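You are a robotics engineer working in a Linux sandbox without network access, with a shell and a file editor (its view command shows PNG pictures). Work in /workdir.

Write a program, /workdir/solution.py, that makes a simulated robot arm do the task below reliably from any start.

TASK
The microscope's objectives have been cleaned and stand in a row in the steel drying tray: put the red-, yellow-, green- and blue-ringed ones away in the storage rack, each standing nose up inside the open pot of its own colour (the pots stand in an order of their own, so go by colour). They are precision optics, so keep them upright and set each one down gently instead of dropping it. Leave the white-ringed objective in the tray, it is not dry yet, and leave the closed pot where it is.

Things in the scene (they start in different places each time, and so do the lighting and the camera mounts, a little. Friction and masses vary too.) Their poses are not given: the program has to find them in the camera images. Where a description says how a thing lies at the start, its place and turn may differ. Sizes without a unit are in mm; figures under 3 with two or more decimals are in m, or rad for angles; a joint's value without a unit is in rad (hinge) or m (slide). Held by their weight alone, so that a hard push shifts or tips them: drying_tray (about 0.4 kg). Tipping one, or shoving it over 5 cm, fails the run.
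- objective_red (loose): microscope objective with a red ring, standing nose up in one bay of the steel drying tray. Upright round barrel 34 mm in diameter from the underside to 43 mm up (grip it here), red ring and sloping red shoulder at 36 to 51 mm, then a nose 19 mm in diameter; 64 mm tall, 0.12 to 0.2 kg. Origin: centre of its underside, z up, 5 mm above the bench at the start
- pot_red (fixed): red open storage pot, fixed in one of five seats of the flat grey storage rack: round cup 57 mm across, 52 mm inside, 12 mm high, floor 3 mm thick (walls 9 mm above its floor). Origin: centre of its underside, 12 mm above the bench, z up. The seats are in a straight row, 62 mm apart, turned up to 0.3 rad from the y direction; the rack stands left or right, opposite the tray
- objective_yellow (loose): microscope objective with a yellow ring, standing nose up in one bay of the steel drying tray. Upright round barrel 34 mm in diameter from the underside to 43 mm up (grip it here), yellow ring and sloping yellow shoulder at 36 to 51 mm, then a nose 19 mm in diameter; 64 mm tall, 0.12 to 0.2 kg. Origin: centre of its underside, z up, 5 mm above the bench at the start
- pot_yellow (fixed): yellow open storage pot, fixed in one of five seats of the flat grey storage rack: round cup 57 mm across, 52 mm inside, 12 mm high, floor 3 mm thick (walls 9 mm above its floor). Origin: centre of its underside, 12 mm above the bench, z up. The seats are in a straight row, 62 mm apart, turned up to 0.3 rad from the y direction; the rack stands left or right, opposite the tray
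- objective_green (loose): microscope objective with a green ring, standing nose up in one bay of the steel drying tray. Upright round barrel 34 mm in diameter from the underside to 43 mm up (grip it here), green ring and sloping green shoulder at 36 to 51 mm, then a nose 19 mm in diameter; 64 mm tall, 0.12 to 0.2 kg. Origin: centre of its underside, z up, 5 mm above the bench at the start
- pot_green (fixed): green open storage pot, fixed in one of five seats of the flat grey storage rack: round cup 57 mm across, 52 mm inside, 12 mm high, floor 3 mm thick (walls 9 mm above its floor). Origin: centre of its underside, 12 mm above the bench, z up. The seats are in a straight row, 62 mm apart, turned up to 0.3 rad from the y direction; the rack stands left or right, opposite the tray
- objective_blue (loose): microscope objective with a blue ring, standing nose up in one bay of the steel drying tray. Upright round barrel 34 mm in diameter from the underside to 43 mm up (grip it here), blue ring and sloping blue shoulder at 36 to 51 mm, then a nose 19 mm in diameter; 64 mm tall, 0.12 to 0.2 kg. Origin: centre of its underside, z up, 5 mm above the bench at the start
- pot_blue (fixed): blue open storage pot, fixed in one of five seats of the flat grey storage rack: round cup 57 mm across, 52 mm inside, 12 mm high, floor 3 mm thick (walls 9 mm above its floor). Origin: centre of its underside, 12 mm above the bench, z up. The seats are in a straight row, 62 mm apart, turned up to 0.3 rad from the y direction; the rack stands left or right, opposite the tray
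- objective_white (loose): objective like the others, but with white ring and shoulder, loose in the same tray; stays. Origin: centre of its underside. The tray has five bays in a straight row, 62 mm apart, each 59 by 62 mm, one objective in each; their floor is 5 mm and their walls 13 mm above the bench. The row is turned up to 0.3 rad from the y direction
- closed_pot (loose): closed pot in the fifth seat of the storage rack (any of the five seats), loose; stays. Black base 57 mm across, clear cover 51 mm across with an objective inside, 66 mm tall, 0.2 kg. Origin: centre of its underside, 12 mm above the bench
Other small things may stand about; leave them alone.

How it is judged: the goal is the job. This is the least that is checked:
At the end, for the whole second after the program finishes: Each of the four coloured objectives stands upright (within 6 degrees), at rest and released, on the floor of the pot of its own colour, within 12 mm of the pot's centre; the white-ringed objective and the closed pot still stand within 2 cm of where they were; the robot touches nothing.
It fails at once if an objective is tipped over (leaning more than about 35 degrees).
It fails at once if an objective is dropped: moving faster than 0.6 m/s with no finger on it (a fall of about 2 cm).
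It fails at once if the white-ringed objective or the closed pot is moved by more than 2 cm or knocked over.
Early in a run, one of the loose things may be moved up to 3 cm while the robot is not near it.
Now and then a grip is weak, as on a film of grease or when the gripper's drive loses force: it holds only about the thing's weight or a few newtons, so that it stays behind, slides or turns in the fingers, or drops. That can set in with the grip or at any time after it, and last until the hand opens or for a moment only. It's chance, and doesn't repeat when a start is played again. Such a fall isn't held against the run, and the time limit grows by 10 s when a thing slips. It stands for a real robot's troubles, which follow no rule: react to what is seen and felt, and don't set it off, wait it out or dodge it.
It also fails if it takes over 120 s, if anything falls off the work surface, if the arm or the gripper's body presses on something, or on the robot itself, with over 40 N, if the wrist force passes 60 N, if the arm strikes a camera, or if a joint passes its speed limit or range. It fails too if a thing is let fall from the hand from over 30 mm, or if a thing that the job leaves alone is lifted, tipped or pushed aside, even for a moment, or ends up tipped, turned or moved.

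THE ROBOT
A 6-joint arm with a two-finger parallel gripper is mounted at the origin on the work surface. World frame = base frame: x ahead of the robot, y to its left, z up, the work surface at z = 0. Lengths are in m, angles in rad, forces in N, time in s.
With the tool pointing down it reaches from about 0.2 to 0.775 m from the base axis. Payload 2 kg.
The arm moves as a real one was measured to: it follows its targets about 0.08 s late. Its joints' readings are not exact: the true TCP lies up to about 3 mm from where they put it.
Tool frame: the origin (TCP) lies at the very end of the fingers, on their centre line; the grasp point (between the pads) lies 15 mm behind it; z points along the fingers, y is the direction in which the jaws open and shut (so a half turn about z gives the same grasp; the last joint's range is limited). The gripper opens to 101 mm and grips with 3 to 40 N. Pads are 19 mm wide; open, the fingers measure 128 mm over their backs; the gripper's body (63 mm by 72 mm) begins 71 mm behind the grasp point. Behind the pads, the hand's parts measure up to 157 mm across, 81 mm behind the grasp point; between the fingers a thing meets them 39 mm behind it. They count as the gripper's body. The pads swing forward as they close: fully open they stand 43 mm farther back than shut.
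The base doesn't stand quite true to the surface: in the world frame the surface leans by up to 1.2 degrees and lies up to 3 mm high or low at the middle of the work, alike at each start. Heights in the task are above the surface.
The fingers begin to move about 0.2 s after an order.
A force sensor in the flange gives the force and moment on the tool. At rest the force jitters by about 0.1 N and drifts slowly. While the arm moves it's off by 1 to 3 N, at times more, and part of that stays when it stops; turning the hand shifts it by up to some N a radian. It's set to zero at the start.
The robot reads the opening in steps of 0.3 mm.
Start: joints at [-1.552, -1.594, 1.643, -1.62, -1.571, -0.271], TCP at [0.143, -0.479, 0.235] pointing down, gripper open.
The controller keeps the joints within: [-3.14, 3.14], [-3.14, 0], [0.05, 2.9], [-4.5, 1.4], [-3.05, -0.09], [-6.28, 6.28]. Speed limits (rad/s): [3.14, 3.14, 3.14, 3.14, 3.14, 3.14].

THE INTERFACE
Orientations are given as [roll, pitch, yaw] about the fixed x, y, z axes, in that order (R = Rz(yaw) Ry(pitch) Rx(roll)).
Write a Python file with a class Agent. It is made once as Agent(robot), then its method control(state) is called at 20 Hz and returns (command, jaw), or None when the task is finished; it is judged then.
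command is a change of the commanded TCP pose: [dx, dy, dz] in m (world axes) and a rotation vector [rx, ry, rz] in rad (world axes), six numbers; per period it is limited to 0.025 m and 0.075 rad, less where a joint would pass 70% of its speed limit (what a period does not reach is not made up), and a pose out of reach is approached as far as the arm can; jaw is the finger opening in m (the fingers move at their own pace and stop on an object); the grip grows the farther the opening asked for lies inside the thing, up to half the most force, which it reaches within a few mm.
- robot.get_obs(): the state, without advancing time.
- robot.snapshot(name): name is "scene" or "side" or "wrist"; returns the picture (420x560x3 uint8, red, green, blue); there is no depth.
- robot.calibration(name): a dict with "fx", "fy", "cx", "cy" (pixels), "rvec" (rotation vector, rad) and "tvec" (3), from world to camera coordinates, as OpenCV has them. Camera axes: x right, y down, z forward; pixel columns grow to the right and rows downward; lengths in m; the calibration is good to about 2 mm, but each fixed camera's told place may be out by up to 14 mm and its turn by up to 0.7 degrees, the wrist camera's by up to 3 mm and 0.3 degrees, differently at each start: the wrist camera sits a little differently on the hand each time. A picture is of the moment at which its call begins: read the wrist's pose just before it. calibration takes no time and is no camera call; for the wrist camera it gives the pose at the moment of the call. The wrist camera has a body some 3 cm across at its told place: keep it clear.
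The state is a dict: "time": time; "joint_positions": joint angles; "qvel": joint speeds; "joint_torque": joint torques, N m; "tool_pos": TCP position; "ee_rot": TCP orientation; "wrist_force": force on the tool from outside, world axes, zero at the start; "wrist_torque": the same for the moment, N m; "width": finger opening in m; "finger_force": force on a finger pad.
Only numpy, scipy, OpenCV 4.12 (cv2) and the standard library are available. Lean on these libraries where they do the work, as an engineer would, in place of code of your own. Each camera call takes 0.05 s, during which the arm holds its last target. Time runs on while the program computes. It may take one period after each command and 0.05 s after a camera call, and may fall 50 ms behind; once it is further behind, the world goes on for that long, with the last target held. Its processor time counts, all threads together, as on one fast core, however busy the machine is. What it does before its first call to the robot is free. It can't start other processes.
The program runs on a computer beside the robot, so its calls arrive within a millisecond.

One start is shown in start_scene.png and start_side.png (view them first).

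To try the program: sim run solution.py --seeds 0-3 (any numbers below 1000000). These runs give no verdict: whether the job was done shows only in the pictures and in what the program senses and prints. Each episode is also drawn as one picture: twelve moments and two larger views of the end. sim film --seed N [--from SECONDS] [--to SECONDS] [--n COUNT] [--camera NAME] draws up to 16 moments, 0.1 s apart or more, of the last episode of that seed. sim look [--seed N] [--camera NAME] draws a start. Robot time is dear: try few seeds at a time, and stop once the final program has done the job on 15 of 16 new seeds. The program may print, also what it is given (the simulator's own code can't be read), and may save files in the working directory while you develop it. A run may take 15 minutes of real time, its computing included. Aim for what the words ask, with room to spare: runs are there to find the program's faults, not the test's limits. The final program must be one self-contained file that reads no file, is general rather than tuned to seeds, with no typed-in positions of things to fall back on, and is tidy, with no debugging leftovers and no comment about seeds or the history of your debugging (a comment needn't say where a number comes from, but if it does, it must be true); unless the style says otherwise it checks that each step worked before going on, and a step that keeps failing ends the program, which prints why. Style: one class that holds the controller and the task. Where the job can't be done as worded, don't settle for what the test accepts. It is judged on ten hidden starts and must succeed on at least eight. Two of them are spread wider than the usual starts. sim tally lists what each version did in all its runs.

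View /workdir/start_scene.png

View /workdir/start_side.png

```bash
cd /workdir; ls -la; sim --help; sim run --help; sim look --help; sim film --help; nproc; python3 -V
```

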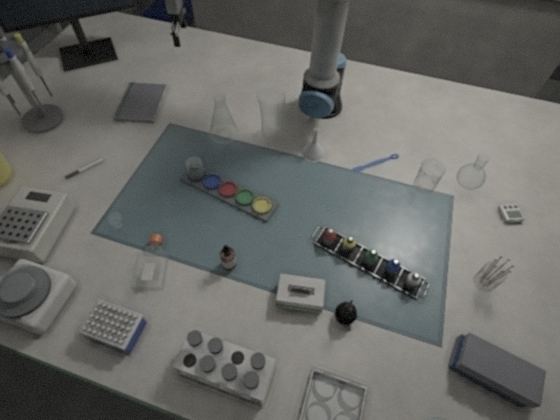

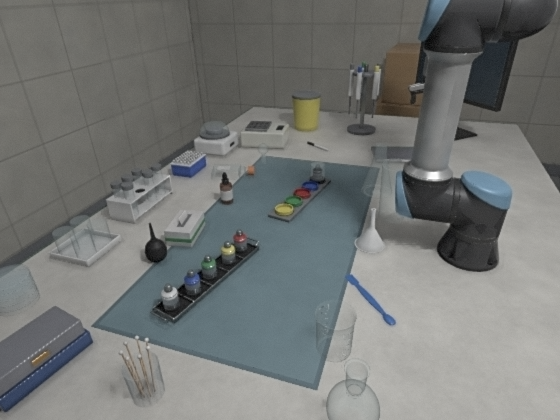

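```text
total 612
drwxr-xr-x  3 agent agent   4096 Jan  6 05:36 .
drwxr-xr-x 23 root  root    4096 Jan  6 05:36 ..
drwxr-xr-x  2 agent agent   4096 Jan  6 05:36 pics
-rw-r--r--  1 agent agent 311829 Jan  1  1970 start_scene.png
-rw-r--r--  1 agent agent 297048 Jan  1  1970 start_side.png
usage: sim [-h] {run,look,film,tally} ...

positional arguments:
  {run,look,film,tally}

options:
  -h, --help            show this help message and exit
usage: sim run [-h] [--seeds SEEDS] [--film] program

positional arguments:
  program

options:
  -h, --help     show this help message and exit
  --seeds SEEDS
  --film
usage: sim look [-h] [--seed SEED] [--camera CAMERA]

options:
  -h, --help       show this help message and exit
  --seed SEED
  --camera CAMERA
usage: sim film [-h] [--seed SEED] [--from START] [--to STOP] [--n N]
                [--camera CAMERA]

options:
  -h, --help       show this help message and exit
  --seed SEED
  --from START
  --to STOP
  --n N
  --camera CAMERA
4
Python 3.13.15
```

```bash
cd /workdir; for s in 0 1 2 3 4 5; do sim look --seed $s; done; sim look --seed 0 --camera wrist; ls pics; sim tally; python3 -c "import cv2,scipy;print(cv2.__version__,scipy.__version__)"
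```

```text
picture: /workdir/pics/look_1.png
picture: /workdir/pics/look_2.png
picture: /workdir/pics/look_3.png
picture: /workdir/pics/look_4.png
picture: /workdir/pics/look_5.png
picture: /workdir/pics/look_6.png
picture: /workdir/pics/look_7.png
look_1.png
look_2.png
look_3.png
look_4.png
look_5.png
look_6.png
look_7.png
no runs yet
4.12.0 1.16.1
```

```bash
cd /workdir; python3 -c "
import cv2,numpy as np
im=[cv2.imread(f'pics/look_{i}.png') for i in range(1,8)]
print([i.shape for i in im])
cv2.imwrite('m.png',np.vstack([np.hstack(im[0:3]),np.hstack(im[3:6])]))
"
```

View /workdir/m.png

View /workdir/pics/look_7.png

```text
[(420, 560, 3), (420, 560, 3), (420, 560, 3), (420, 560, 3), (420, 560, 3), (420, 560, 3), (420, 560, 3)]
```

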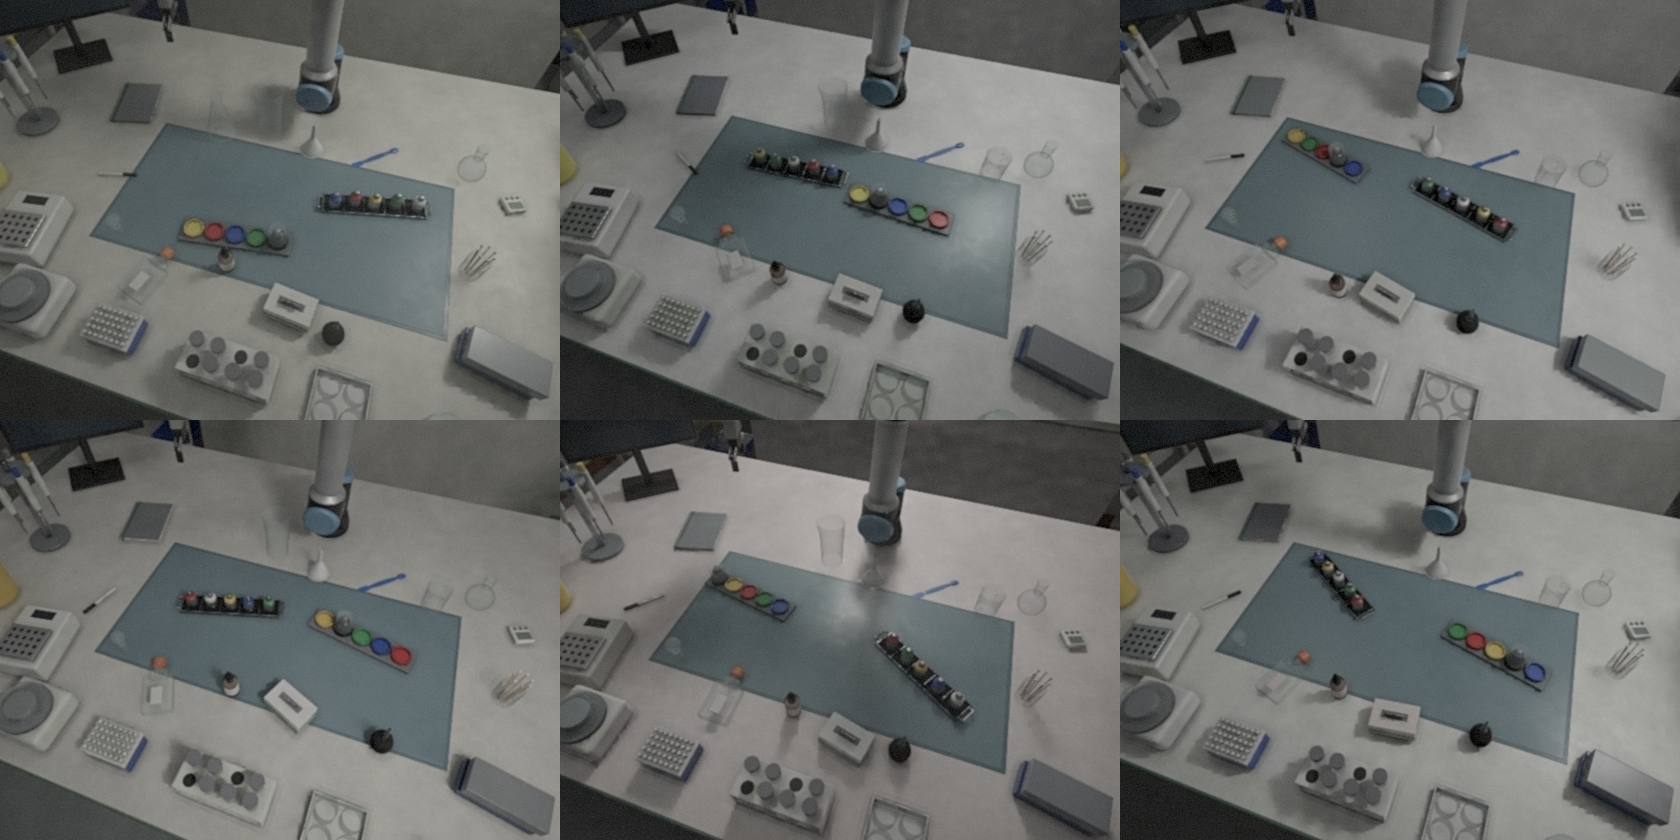

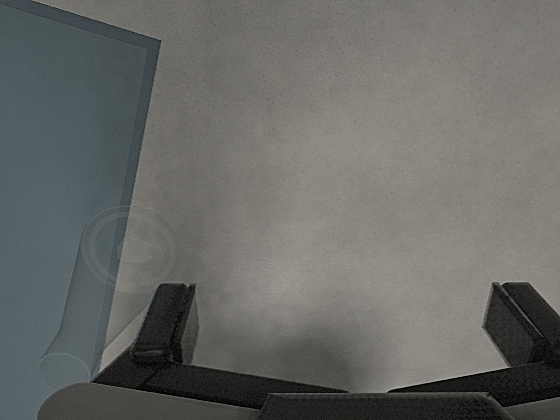

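```bash
cd /workdir; mkdir -p data; cat > probe0.py <<'E'
import numpy as np, cv2, pickle, time, os
from scipy.spatial.transform import Rotation as R
class Agent:
    def __init__(s, robot):
        s.r=robot
    def control(s, st):
        np.set_printoptions(precision=4,suppress=True)
        print(st)
        d={'st':st}
        for n in ('scene','side','wrist'):
            c=s.r.calibration(n); d[n]=(s.r.snapshot(n),c)
            Rm=R.from_rotvec(np.array(c['rvec'])).as_matrix(); p=-Rm.T@np.array(c['tvec'])
            print(n,c,p,Rm.T)
        Rt=R.from_euler('xyz',st['ee_rot']).as_matrix()
        print(Rt, Rt.T@(p-st['tool_pos']), Rt.T@Rm.T)
        k=len(os.listdir('data'))
        pickle.dump(d,open(f'data/start_{k}.pkl','wb'))
        return None
E
sim run probe0.py --seeds 0-1; ls data pics
```

```text
seed 0: ran (1.45 s)
  peaks (forces smoothed over 0.04 s; joint_speed as a share of its limit): {'wrist_N': 0.02, 'joint_speed': 0.0}
  printed:
    {'time': 0.0, 'joint_positions': array([-1.5523, -1.5939,  1.6434, -1.6203, -1.5708, -0.2713]), 'qvel': array([ 0.0009, -0.0004, -0.0014, -0.0009, -0.0013, -0.0001]), 'joint_torque': array([ -0.2462, -21.3145, -22.514 ,  -2.4501,  -0.0215,   0.0172]), 'tool_pos': array([ 0.1429, -0.4791,  0.235 ]), 'ee_rot': array([ 3.1416, -0.    , -1.281 ]), 'wrist_force': array([0., 0., 0.]), 'wrist_torque': array([-0.0001, -0.0011,  0.0007]), 'finger_force': 0.0, 'width': 0.10082}
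    scene {'fx': 386.6579551874577, 'fy': 386.6579551874577, 'cx': 276.92034229059743, 'cy': 198.72143207450756, 'rvec': array([ 1.5923,  2.1608, -0.6732]), 'tvec': array([ 0.1588, -0.3677,  1.4841])} [1.1574 0.1707 0.9971] [[-0.2915  0.7786 -0.5558]
     [ 0.9565  0.2465 -0.1563]
     [ 0.0153 -0.5772 -0.8165]]
    side {'fx': 383.56192372353377, 'fy': 383.56192372353377, 'cx': 281.5677696538211, 'cy': 208.60860924693932, 'rvec': array([ 0.4426, -2.5518,  1.4361]), 'tvec': array([0.4865, 0.1178, 1.0115])} [0.1753 0.9204 0.6292] [[-0.9395 -0.1685  0.2982]
     [-0.3424  0.4891 -0.8022]
     [-0.0107 -0.8558 -0.5173]]
    wrist {'fx': 448.35556958184884, 'fy': 448.35556958184884, 'cx': 274.846971038272, 'cy': 207.48259522185674, 'rvec': array([-0.4354,  2.9812,  0.6399]), 'tvec': array([0.0212, 0.3733, 0.6163])} [ 0.1905 -0.5624  0.4087] [[-0.9582 -0.2606 -0.1182]
     [-0.2862  0.8738  0.3931]
     [ 0.0009  0.4105 -0.9118]]
    [[ 0.2858 -0.9583 -0.    ]
     [-0.9583 -0.2858 -0.    ]
     [ 0.      0.     -1.    ]] [ 0.0934 -0.0218 -0.1737] [[ 0.0004 -0.9118 -0.4105]
     [ 1.      0.0001  0.001 ]
     [-0.0009 -0.4105  0.9118]]
seed 1: ran (1.45 s)
  peaks (forces smoothed over 0.04 s; joint_speed as a share of its limit): {'wrist_N': 0.02, 'joint_speed': 0.0}
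  printed:
    {'time': 0.0, 'joint_positions': array([-1.5523, -1.5939,  1.6434, -1.6203, -1.5708, -0.2713]), 'qvel': array([-0.0002,  0.0003, -0.0012, -0.0003,  0.0016,  0.0012]), 'joint_torque': array([ -0.2368, -21.3709, -22.4927,  -2.4437,   0.026 ,   0.0401]), 'tool_pos': array([ 0.1429, -0.4791,  0.235 ]), 'ee_rot': array([ 3.1416, -0.    , -1.281 ]), 'wrist_force': array([0., 0., 0.]), 'wrist_torque': array([0.0132, 0.0088, 0.005 ]), 'finger_force': 0.0, 'width': 0.10082}
    scene {'fx': 386.6579551874577, 'fy': 386.6579551874577, 'cx': 276.92034229059743, 'cy': 198.72143207450756, 'rvec': array([ 1.5924,  2.2155, -0.6703]), 'tvec': array([ 0.1892, -0.4126,  1.4569])} [1.145  0.1939 0.9899] [[-0.3204  0.7917 -0.5201]
     [ 0.9473  0.2643 -0.1812]
     [-0.006  -0.5507 -0.8347]]
    side {'fx': 383.56192372353377, 'fy': 383.56192372353377, 'cx': 281.5677696538211, 'cy': 208.60860924693932, 'rvec': array([ 0.4038, -2.5615,  1.4609]), 'tvec': array([0.475 , 0.1238, 1.0143])} [0.1921 0.917  0.6261] [[-0.9498 -0.1512  0.2739]
     [-0.3127  0.4848 -0.8168]
     [-0.0093 -0.8614 -0.5078]]
    wrist {'fx': 448.35556958184884, 'fy': 448.35556958184884, 'cx': 274.846971038272, 'cy': 207.48259522185674, 'rvec': array([-0.4354,  2.9812,  0.6399]), 'tvec': array([0.0212, 0.3733, 0.6163])} [ 0.1905 -0.5624  0.4087] [[-0.9582 -0.2606 -0.1182]
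     [-0.2862  0.8738  0.3931]
     [ 0.0009  0.4105 -0.9118]]
    [[ 0.2858 -0.9583 -0.    ]
     [-0.9583 -0.2858 -0.    ]
     [ 0.      0.     -1.    ]] [ 0.0934 -0.0218 -0.1737] [[ 0.0005 -0.9118 -0.4105]
     [ 1.      0.0001  0.001 ]
     [-0.0009 -0.4105  0.9118]]
2 run
data:
start_0.pkl
start_1.pkl

pics:
look_1.png
look_2.png
look_3.png
look_4.png
look_5.png
look_6.png
look_7.png
```

```bash
cd /workdir; cat > probe1.py <<'E'
import numpy as np, cv2, pickle, time, os
from scipy.spatial.transform import Rotation as R
class Agent:
    def __init__(s, robot):
        s.r=robot; s.g=s.run(); s.jaw=0.101; s.shots=[]
    def control(s, st):
        s.st=st
        return next(s.g,None)
    def move(s,p,yaw,v=0.35):
        p=np.array(p,float); d=p-s.p; n=int(max(np.linalg.norm(d)/v*1.5,abs(yaw-s.yaw)*1.5,0.5)*20)
        u=np.linspace(0,1,n+1); u=u*u*(3-2*u)
        for k in np.diff(u): yield np.r_[d*k,0,0,(yaw-s.yaw)*k],s.jaw
        s.p=p; s.yaw=yaw
        for i in range(6): yield np.zeros(6),s.jaw
    def shot(s,n='wrist'):
        c=s.r.calibration(n); st=s.r.get_obs(); s.shots.append((n,s.r.snapshot(n),c,st))
        print(n,st['time'],st['tool_pos'].round(4),st['wrist_force'].round(2),st['width'])
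    def run(s):
        s.p=s.st['tool_pos'].copy(); s.yaw=s.st['ee_rot'][2]
        s.shot('scene'); s.shot('side'); s.shot()
        yield from s.move([0.2,-0.479,0.32],s.yaw)
        for y in (-0.42,-0.25,-0.08,0.09):
            yield from s.move([0.47,y,0.32],-np.pi/2); s.shot()
        s.jaw=0.06
        for y in (0.25,0.1,-0.05,-0.2,-0.35):
            yield from s.move([0.47,y,0.16],-np.pi/2); s.shot()
        k=len([f for f in os.listdir('data') if f.startswith('sv')])
        pickle.dump(s.shots,open(f'data/sv_{k}.pkl','wb'))
E
sim run probe1.py --seeds 0-1; python3 -c "
import cv2,numpy as np,pickle
for k in (0,1):
  s=pickle.load(open(f'data/sv_{k}.pkl','rb'))
  im=[x[1][...,::-1] for x in s[3:]]
  cv2.imwrite(f'm{k}.png',np.vstack([np.hstack(im[i:i+3]) for i in (0,3,6)]))
"
```

View /workdir/m0.png

View /workdir/m1.png

```text
seed 0: ran (12.0 s)
  peaks (forces smoothed over 0.04 s; joint_speed as a share of its limit): {'wrist_N': 1.95, 'joint_speed': 0.32}
  printed:
    scene 0.0 [ 0.1429 -0.4791  0.235 ] [0. 0. 0.] 0.10082
    side 0.05 [ 0.1429 -0.4791  0.235 ] [-0.04 -0.    0.01] 0.10082
    wrist 0.1 [ 0.1429 -0.4791  0.235 ] [-0.01 -0.14  0.06] 0.10082
    wrist 2.4 [ 0.47 -0.42  0.32] [ 0.83 -0.06 -0.42] 0.10082
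    wrist 3.45 [ 0.47 -0.25  0.32] [ 1.29 -0.72 -0.  ] 0.10082
    wrist 4.5 [ 0.47 -0.08  0.32] [ 1.51 -0.82 -0.58] 0.10082
    wrist 5.55 [0.47 0.09 0.32] [ 1.54 -0.8   0.11] 0.10082
    wrist 6.85 [0.47 0.25 0.16] [ 1.53 -0.33  0.11] 0.059924000000000005
    wrist 7.8 [0.47 0.1  0.16] [ 2.05  0.49 -0.39] 0.059924000000000005
    wrist 8.75 [ 0.47 -0.05  0.16] [ 1.39  0.05 -0.41] 0.059924000000000005
    wrist 9.7 [ 0.47 -0.2   0.16] [ 1.57 -0.45 -0.14] 0.059924000000000005
    wrist 10.65 [ 0.47 -0.35  0.16] [ 1.67  0.29 -0.02] 0.059924000000000005
seed 1: ran (12.0 s)
  peaks (forces smoothed over 0.04 s; joint_speed as a share of its limit): {'wrist_N': 1.95, 'joint_speed': 0.32}
  printed:
    scene 0.0 [ 0.1429 -0.4791  0.235 ] [0. 0. 0.] 0.10082
    side 0.05 [ 0.1429 -0.4791  0.235 ] [-0.02  0.03  0.18] 0.10082
    wrist 0.1 [ 0.1429 -0.4791  0.235 ] [ 0.22 -0.04  0.06] 0.10082
    wrist 2.4 [ 0.47 -0.42  0.32] [-1.46 -0.27 -0.1 ] 0.10082
    wrist 3.45 [ 0.47 -0.25  0.32] [-1.1  -0.28  0.09] 0.10082
    wrist 4.5 [ 0.47 -0.08  0.32] [-1.12 -0.42  0.18] 0.10082
    wrist 5.55 [0.47 0.09 0.32] [-0.94 -0.81  0.3 ] 0.10082
    wrist 6.85 [0.47 0.25 0.16] [-0.79 -0.35  0.49] 0.059924000000000005
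    wrist 7.8 [0.47 0.1  0.16] [-0.57 -0.01  0.41] 0.059924000000000005
    wrist 8.75 [ 0.47 -0.05  0.16] [-0.9   0.1   0.13] 0.059924000000000005
    wrist 9.7 [ 0.47 -0.2   0.16] [-0.75  0.3   0.38] 0.059924000000000005
    wrist 10.65 [ 0.47 -0.35  0.16] [-0.56  0.47  0.26] 0.059924000000000005
seed 0 drawn, picture: /workdir/pics/film_4_0.png
seed 1 drawn, picture: /workdir/pics/film_4_1.png
2 run
```

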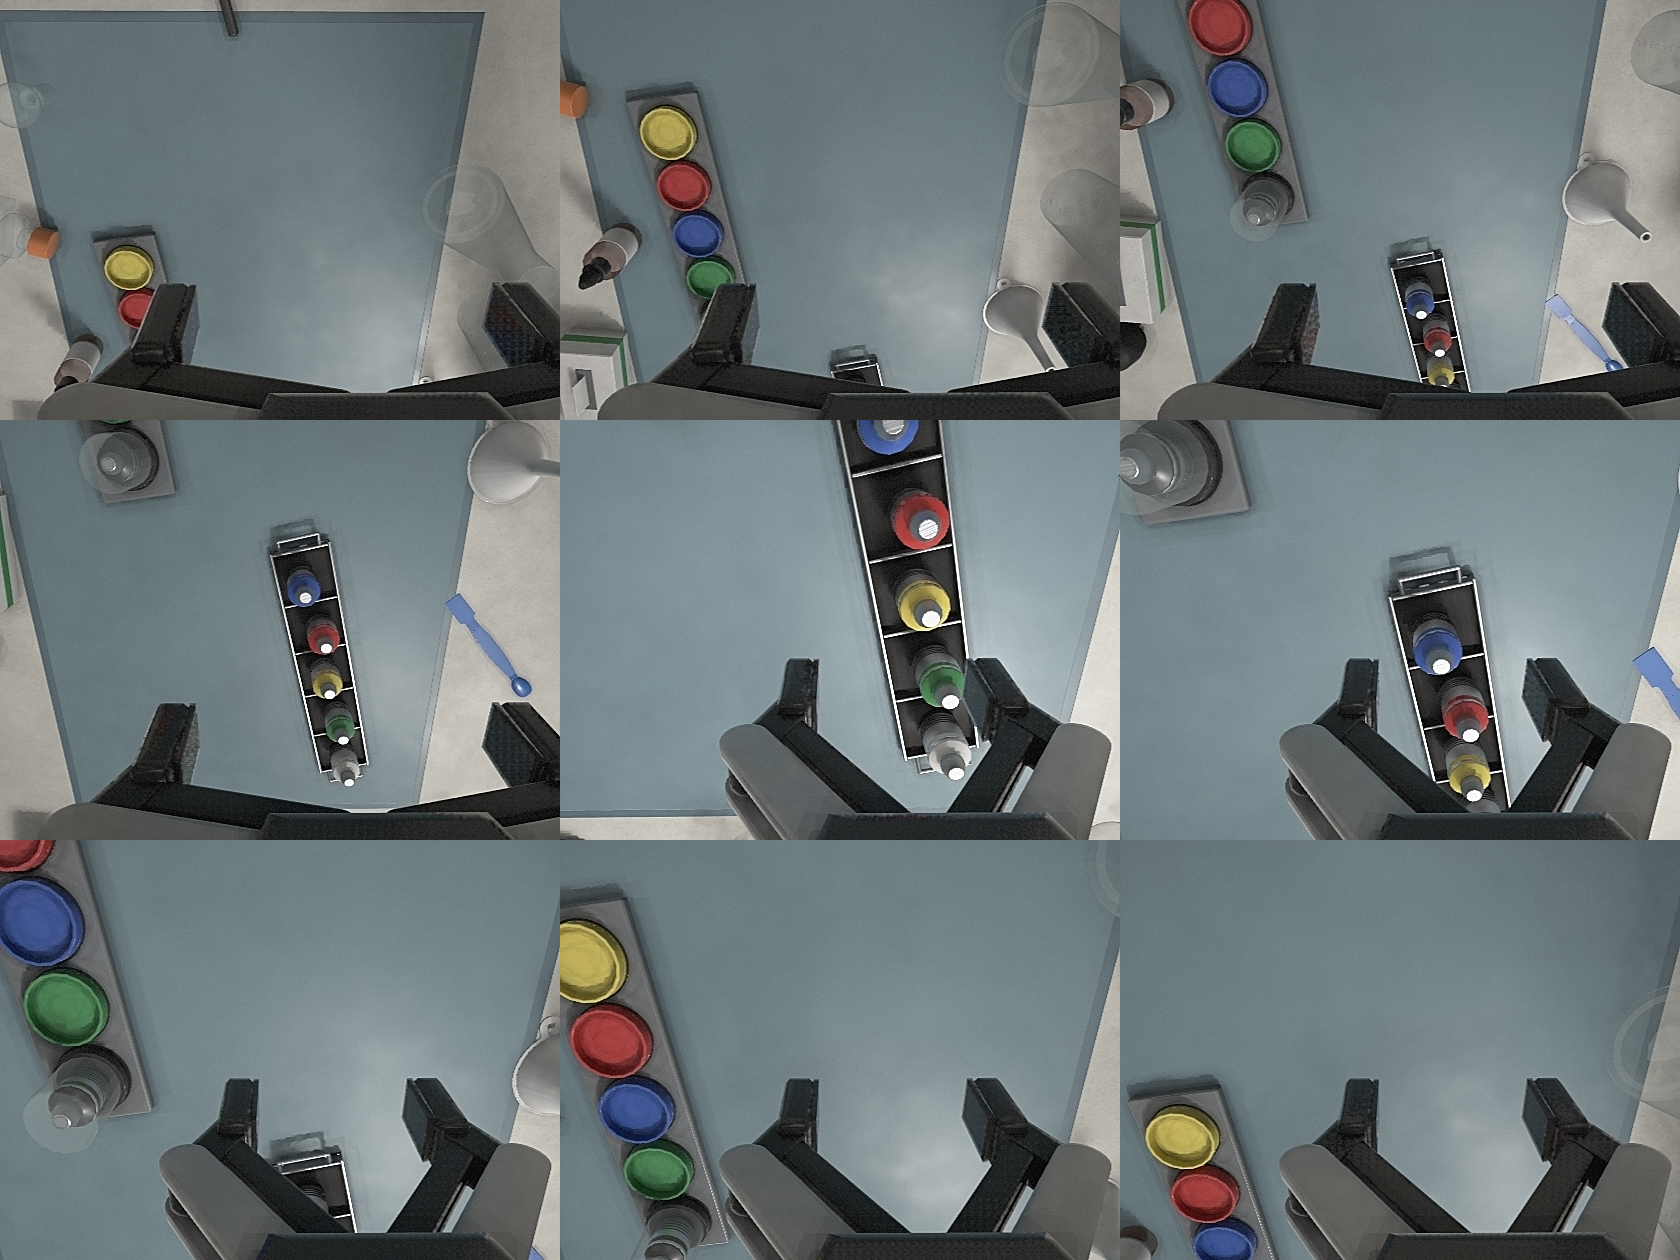

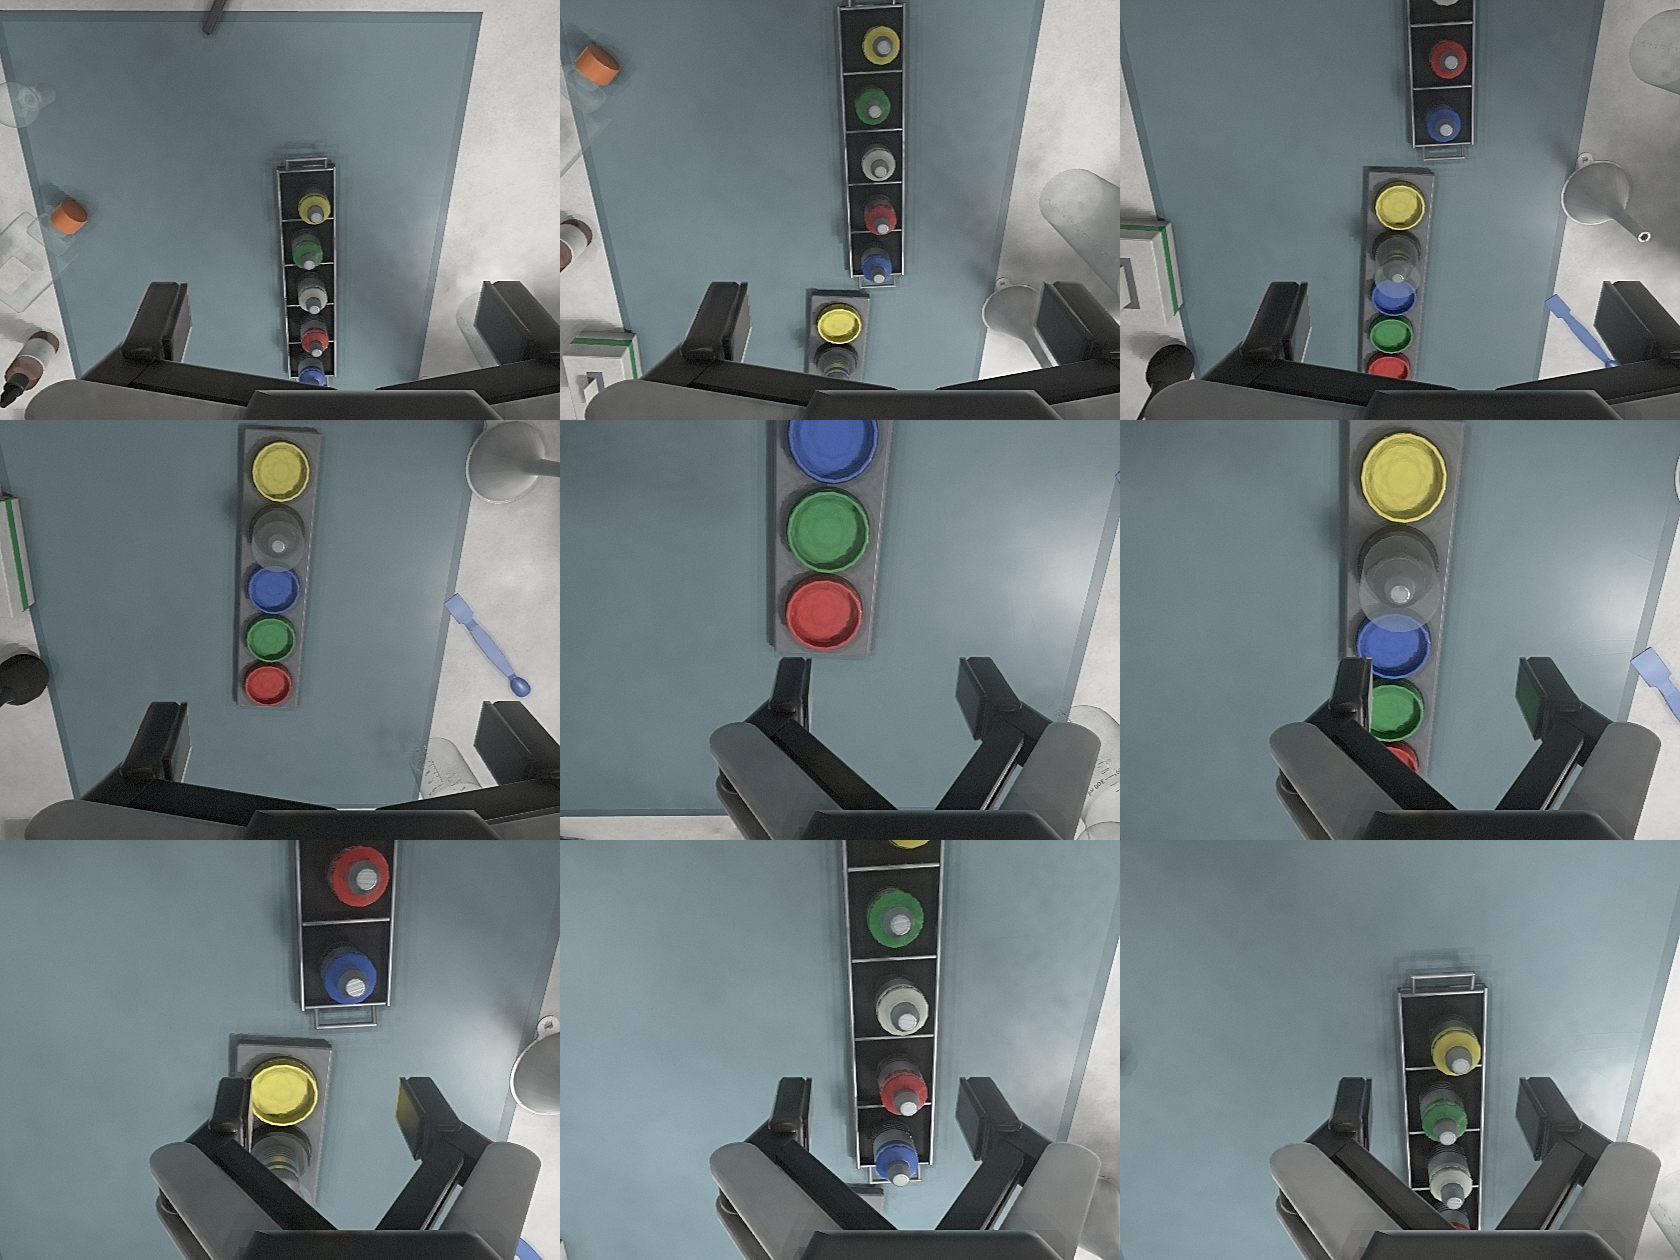

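```bash
cd /workdir; cat > an0.py <<'E'
import cv2,numpy as np,pickle
out=[];o2=[]
for k in (0,1):
  s=pickle.load(open(f'data/sv_{k}.pkl','rb'))
  ims=np.array([x[1] for x in s[2:7]])
  mx=ims.max(0)
  out.append(np.hstack([cv2.resize(mx[270:330,x:x+80,::-1],None,fx=8,fy=8,interpolation=0) for x in (140,460)]))
  for i in (4,6,7):
    h=cv2.cvtColor(cv2.GaussianBlur(s[i][1],(0,0),0.8),cv2.COLOR_RGB2HSV)
    n,l,st,c=cv2.connectedComponentsWithStats(((h[...,1]>100)&(h[...,2]>45)).astype(np.uint8))
    for j in range(1,n):
      if st[j,4]>60: print(k,i,c[j].round(),st[j,4],np.percentile(h[l==j],[10,50,90],axis=0).T.tolist())
    print('mat',np.median(h[50:200,380:420].reshape(-1,3),0))
  o2.append(cv2.resize(s[7 if k==0 else 10][1][0:260,260:440,::-1],None,fx=3.5,fy=3.5,interpolation=cv2.INTER_CUBIC))
cv2.imwrite('m0.png',np.vstack(out)); cv2.imwrite('m1.png',np.hstack(o2))
E
python3 an0.py
```

View /workdir/m0.png

View /workdir/m1.png

View /workdir/pics/film_4_0.png

```text
0 4 [12. 99.] 789 [[11.0, 11.0, 11.0], [122.0, 144.0, 154.0], [105.0, 136.0, 166.0]]
0 4 [108. 132.] 2153 [[25.0, 25.0, 26.0], [115.0, 133.0, 153.0], [93.0, 163.0, 179.0]]
0 4 [123. 185.] 2013 [[0.0, 0.0, 1.0], [129.0, 152.0, 175.0], [73.0, 135.0, 153.0]]
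0 4 [137. 234.] 1681 [[112.0, 112.0, 113.0], [119.0, 142.0, 165.0], [62.0, 119.0, 137.0]]
0 4 [146. 277.] 676 [[64.0, 64.0, 65.0], [101.0, 104.0, 121.0], [65.5, 108.0, 120.0]]
mat [ 96.  38. 127.]
0 6 [  3. 133.] 115 [[67.0, 67.0, 68.0], [101.0, 104.0, 109.60000000000001], [88.0, 91.0, 95.0]]
0 6 [303. 168.] 513 [[112.0, 112.0, 113.0], [107.0, 128.0, 141.0], [76.0, 102.0, 133.0]]
0 6 [462. 193.] 295 [[110.0, 110.0, 110.0], [101.0, 103.0, 105.0], [169.0, 174.0, 176.0]]
0 6 [323. 217.] 433 [[0.0, 0.0, 1.0], [108.0, 134.0, 149.0], [84.0, 111.0, 142.0]]
0 6 [326. 260.] 287 [[24.0, 25.0, 25.0], [103.0, 116.0, 128.0], [96.0, 122.0, 172.0]]
0 6 [520. 265.] 236 [[108.0, 109.0, 109.0], [106.0, 124.0, 141.0], [112.0, 140.0, 159.0]]
mat [ 96.  36. 137.]
0 7 [327.  18.] 1090 [[112.0, 112.0, 113.0], [111.0, 135.5, 148.0], [107.0, 152.0, 181.0]]
0 7 [360. 100.] 1646 [[0.0, 0.0, 1.0], [116.0, 145.0, 161.0], [98.0, 146.0, 185.0]]
0 7 [362. 180.] 1057 [[24.0, 25.0, 26.0], [105.0, 125.0, 133.0], [109.60000000000001, 154.0, 215.0]]
0 7 [391. 257.] 119 [[64.0, 65.0, 65.0], [101.0, 104.0, 108.0], [71.0, 116.0, 135.0]]
0 7 [368. 272.] 88 [[64.0, 64.0, 65.0], [101.0, 104.0, 107.0], [87.7, 124.5, 135.0]]
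mat [ 96.  31. 156.]
1 4 [318.  43.] 361 [[27.0, 28.0, 28.0], [104.0, 114.0, 121.0], [118.0, 127.0, 138.0]]
1 4 [37. 66.] 942 [[9.0, 10.0, 10.0], [108.0, 141.0, 150.0], [98.0, 166.0, 193.0]]
1 4 [320. 217.] 317 [[0.0, 0.0, 1.0], [104.0, 117.0, 129.0], [95.6, 109.0, 135.0]]
1 4 [316. 265.] 350 [[110.0, 112.0, 112.0], [105.0, 119.0, 129.10000000000002], [91.0, 109.0, 144.10000000000002]]
1 4 [278. 324.] 1154 [[27.0, 27.0, 28.0], [114.0, 127.0, 172.0], [89.30000000000001, 196.0, 217.0]]
mat [ 96.  36. 126.]
1 6 [265.  33.] 104 [[27.0, 28.0, 29.0], [103.0, 113.0, 124.7], [49.0, 61.5, 92.10000000000001]]
1 6 [280.  51.] 2258 [[27.0, 27.0, 27.0], [114.0, 122.0, 133.0], [98.0, 165.0, 172.0]]
1 6 [ 16. 129.] 233 [[67.0, 67.0, 68.0], [102.0, 105.0, 108.0], [90.0, 92.0, 94.0]]
1 6 [272. 169.] 1741 [[111.0, 112.0, 112.0], [118.0, 134.0, 141.0], [83.0, 138.0, 148.0]]
1 6 [267. 222.] 546 [[64.0, 65.0, 66.0], [101.0, 103.0, 123.5], [50.0, 108.0, 124.0]]
1 6 [267. 263.] 1513 [[0.0, 0.0, 1.0], [123.0, 148.0, 166.0], [74.0, 140.0, 157.0]]
mat [ 96.  36. 134.]
1 7 [271.  27.] 4677 [[111.0, 112.0, 112.0], [120.0, 139.0, 143.0], [92.0, 154.0, 161.0]]
1 7 [264. 100.] 2170 [[65.0, 65.0, 66.0], [102.0, 104.0, 109.0], [86.0, 131.0, 138.0]]
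1 7 [263. 192.] 4236 [[0.0, 0.0, 1.0], [124.0, 144.0, 154.0], [91.0, 163.5, 178.0]]
mat [ 96.  34. 150.]
```

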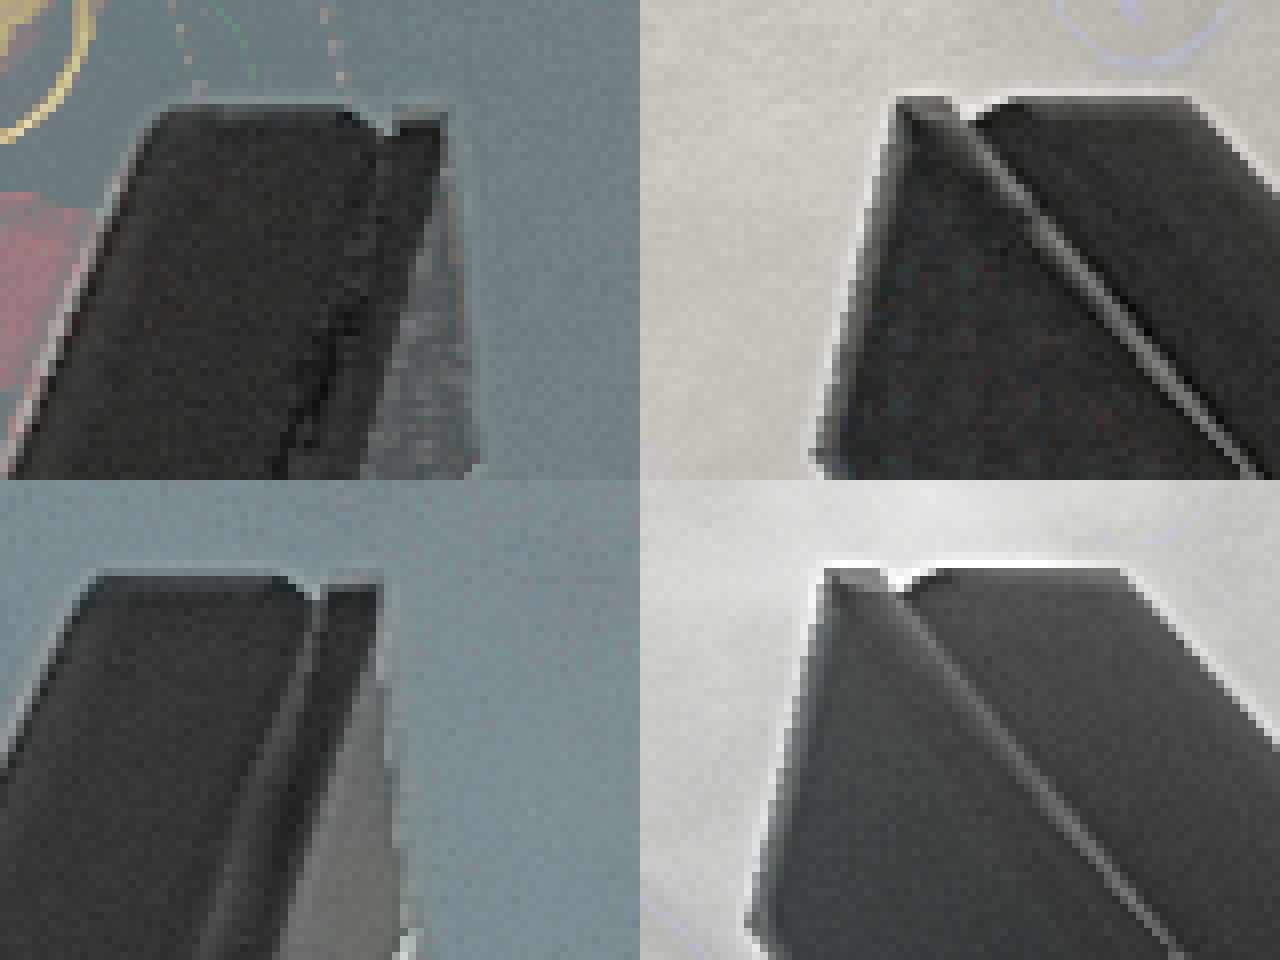

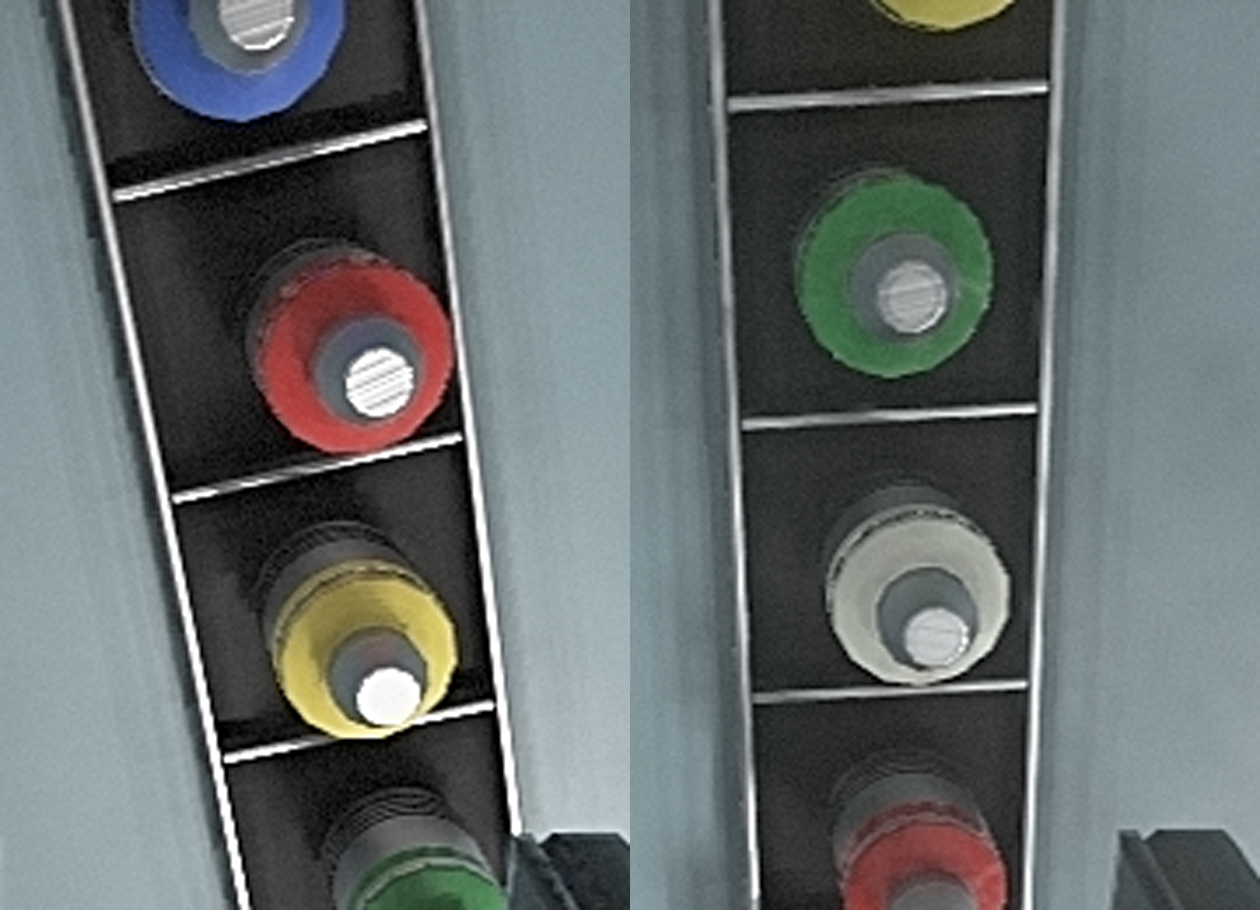

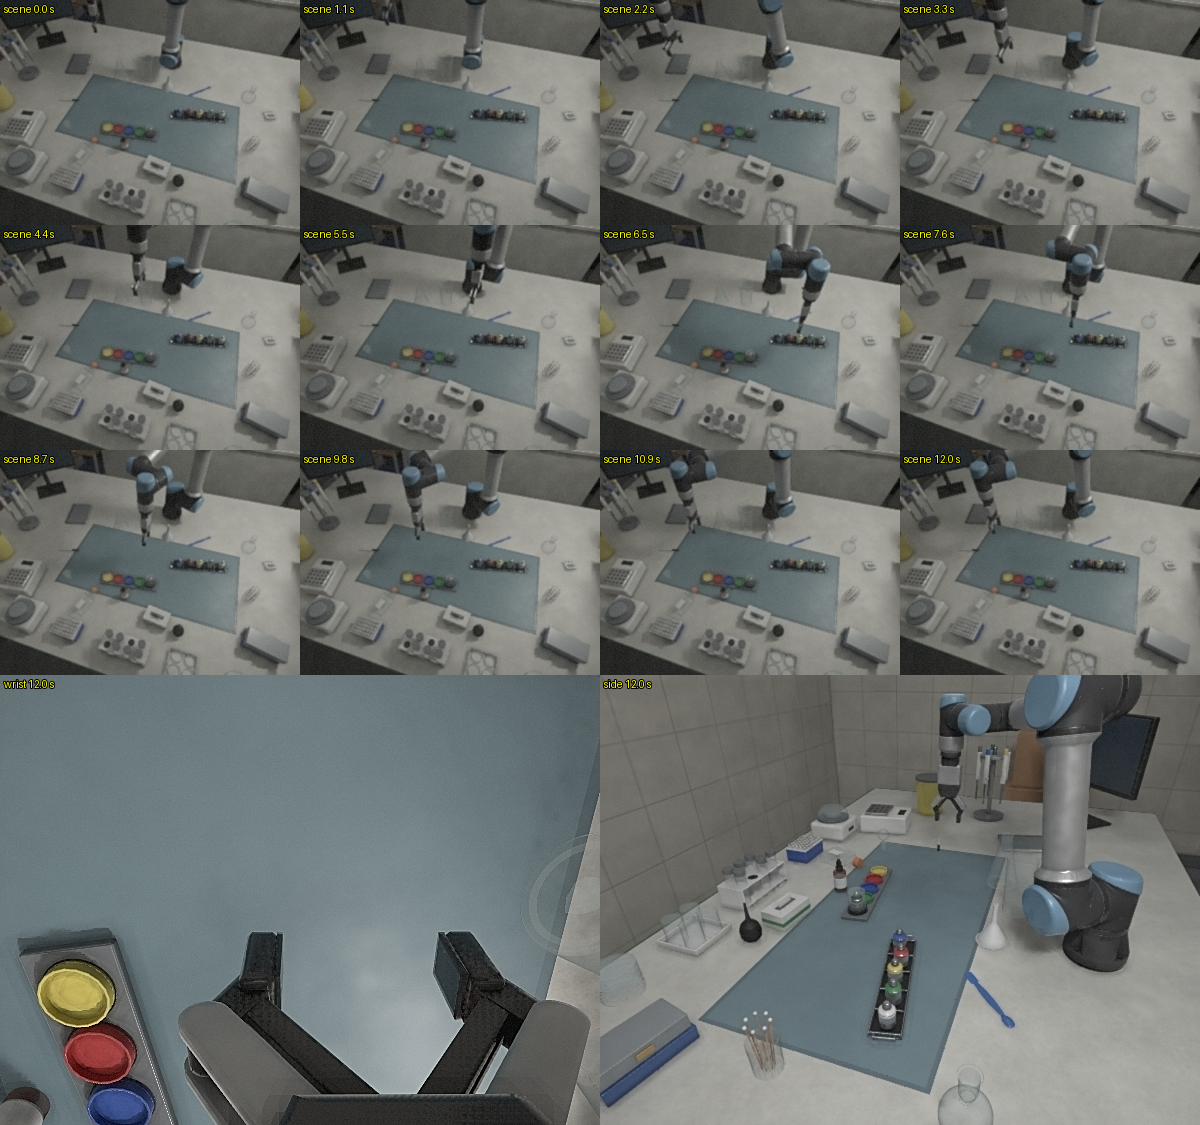

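```bash
cd /workdir; cat > an1.py <<'E'
import cv2,numpy as np,pickle
from scipy.spatial.transform import Rotation as R
from scipy.optimize import least_squares
np.set_printoptions(precision=4,suppress=True)
HUES={'red':0,'yellow':26,'green':65,'blue':112}
A=np.linspace(0,2*np.pi,24,endpoint=False); N=np.c_[np.cos(A),np.sin(A)]
def cam(c):
    Rm=R.from_rotvec(c['rvec']).as_matrix(); K=np.array([[c['fx'],0,c['cx']],[0,c['fy'],c['cy']],[0,0,1]])
    return K,Rm,-Rm.T@c['tvec']
def res(p,sights,r,lo,hi):
    o=[]
    for C,rays in sights:
        d=p[2]+hi-C[2]; P=rays[:,:2]*(d/rays[:,2:]); s=d/(p[2]+lo-C[2])
        m=N@(p[:2]-C[:2])+r+p[3]
        o.append((P@N.T).max(0)-np.maximum(m,s*m))
    return np.concatenate(o)
maps=[]
for k in (0,1):
  s=pickle.load(open(f'data/sv_{k}.pkl','rb'))
  S={}
  free=np.zeros((240,140),np.uint8)
  for i,(n,im,c,st) in enumerate(s[3:]):
    K,Rm,C=cam(c)
    if i<4:
      lab=cv2.GaussianBlur(im,(0,0),1.5)
      e=cv2.Canny(lab,10,20,L2gradient=True); e=cv2.dilate(e,np.ones((5,5),np.uint8)); e[275:]=255
      nn,l,stt,_=cv2.connectedComponentsWithStats(255-e,connectivity=4)
      ok=(stt[:,4]>10000); ok[0]=0
      H=K@Rm@np.array([[.005,0,.12-C[0]],[0,.005,-.6-C[1]],[0,0,-C[2]]])
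      free|=cv2.warpPerspective(ok[l].astype(np.uint8),H,(140,240),flags=cv2.WARP_INVERSE_MAP|cv2.INTER_NEAREST)
      maps.append(ok[l].astype(np.uint8)[:280]*255)
    h=cv2.cvtColor(cv2.GaussianBlur(im,(0,0),0.8),cv2.COLOR_RGB2HSV).astype(int)
    for col,hu in HUES.items():
      m=((abs((h[...,0]-hu+90)%180-90)<=7)&(h[...,1]>60)&(h[...,2]>40)).astype(np.uint8)
      for ct in cv2.findContours(m,cv2.RETR_EXTERNAL,cv2.CHAIN_APPROX_SIMPLE)[0]:
        hull=cv2.convexHull(ct)[:,0]
        if cv2.contourArea(hull)<200 or hull.min()<1 or hull[:,0].max()>558 or hull[:,1].max()>(280 if i<4 else 236): continue
        rays=np.c_[hull,np.ones(len(hull))]@np.linalg.inv(K).T@Rm
        for kind,z,sh in (('pot',.012,(.0285,0,.012)),('obj',.005,(.017,.036,.043))):
          f=least_squares(lambda q:res(np.r_[q[:2],z,q[2]],[(C,rays)],*sh),[C[0],C[1],0])
          rms=np.sqrt(np.mean(f.fun**2))
          if abs(f.x[2])<.005:
            print(k,i,col,kind,f.x,round(rms*1e3,2))
            if rms<.0012: S.setdefault((kind,col,z,sh),[]).append((i,C,rays))
  for (kind,col,z,sh),v in sorted(S.items()):
    for nm,vv in (('hi',[x[1:] for x in v if x[0]<4]),('all',[x[1:] for x in v])):
      if len(vv)>1:
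        f=least_squares(lambda q:res(q,vv,*sh),[.5,0,z,0]); print(kind,col,nm,len(vv),f.x-[0,0,z,0],np.sqrt(np.mean(f.fun**2))*1e3)
  maps.append(cv2.resize(free.T*255,(560,280)))
cv2.imwrite('m0.png',np.hstack([np.vstack(maps[:5]),np.vstack(maps[5:])]))
E
python3 an1.py
```

View /workdir/m0.png

```text
0 1 red pot [ 0.6634 -0.1562  0.001 ] 0.51
0 1 yellow pot [ 0.6718 -0.2171  0.001 ] 0.53
0 1 blue pot [ 0.6552 -0.0937  0.0005] 0.85
0 2 green pot [ 0.6464 -0.0335 -0.0004] 0.8
0 2 blue pot [ 0.6549 -0.0946  0.0008] 0.55
0 3 red obj [0.4369 0.2134 0.0013] 0.66
0 3 yellow obj [0.4305 0.2706 0.0009] 1.01
0 3 blue obj [0.461  0.1558 0.0012] 0.56
0 4 red obj [0.4367 0.2125 0.001 ] 0.37
0 4 yellow obj [0.4299 0.2701 0.001 ] 0.57
0 6 green pot [ 0.6461 -0.0332 -0.    ] 0.48
obj red all 2 [0.4372 0.212  0.0028 0.001 ] 0.5718097373391505
obj yellow all 2 [0.4308 0.2688 0.0031 0.0008] 0.8327185366596369
pot blue hi 2 [ 0.6542 -0.095   0.0025  0.0005] 0.7339663557598829
pot blue all 2 [ 0.6542 -0.095   0.0025  0.0005] 0.7339663557598829
pot green all 2 [ 0.6463 -0.0333 -0.0001 -0.0002] 0.6968360337371281
1 0 yellow obj [ 0.4484 -0.3092  0.0006] 0.66
1 0 green obj [ 0.4541 -0.2513 -0.0004] 1.25
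1 1 red obj [ 0.4406 -0.1255  0.0008] 0.9
1 1 yellow obj [ 0.4482 -0.3095  0.0011] 0.33
1 1 green obj [ 0.4537 -0.2507  0.0007] 0.54
1 2 red obj [ 0.4402 -0.1262  0.0012] 0.38
1 2 yellow pot [0.4864 0.0395 0.0007] 0.56
1 2 blue obj [ 0.4421 -0.0633  0.0016] 0.38
1 3 yellow pot [0.4863 0.0389 0.0012] 0.37
1 3 green pot [ 0.4975  0.2245 -0.0016] 1.19
1 3 blue obj [ 0.2078  0.2717 -0.0045] 2.9
1 3 blue obj [0.2704 0.2015 0.0014] 6.52
1 3 blue pot [0.4936 0.1635 0.0004] 1.24
1 4 red pot [0.5003 0.2864 0.0004] 0.31
1 4 green pot [ 0.4971  0.2241 -0.0005] 0.77
1 5 yellow pot [0.4861 0.0388 0.0009] 0.44
1 6 red obj [ 0.4404 -0.1264  0.001 ] 0.25
1 6 blue obj [ 0.4423 -0.0637  0.0011] 0.39
1 7 green obj [ 0.4537 -0.2512  0.0006] 0.28
1 8 yellow obj [ 0.4485 -0.3095  0.0007] 0.5
obj blue all 2 [ 0.4412 -0.0615 -0.0075  0.0018] 0.42871784439273114
obj green all 2 [ 0.4542 -0.2517  0.0043  0.0004] 0.45810118299679997
obj red hi 2 [ 0.4406 -0.1264  0.0018  0.0009] 0.7313080542287981
obj red all 3 [ 0.4407 -0.1264  0.0019  0.0009] 0.6158343511891481
obj yellow hi 2 [ 0.4483 -0.3096  0.0008  0.0008] 0.5678666973092537
obj yellow all 3 [ 0.4484 -0.3095  0.0003  0.0008] 0.5631280704026791
pot green all 2 [ 0.4973  0.2235  0.0023 -0.0012] 1.1374669931620105
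pot yellow hi 2 [0.4864 0.0388 0.0015 0.0009] 0.5391481245154487
pot yellow all 3 [0.4863 0.0387 0.0017 0.0008] 0.5146675187851848
```

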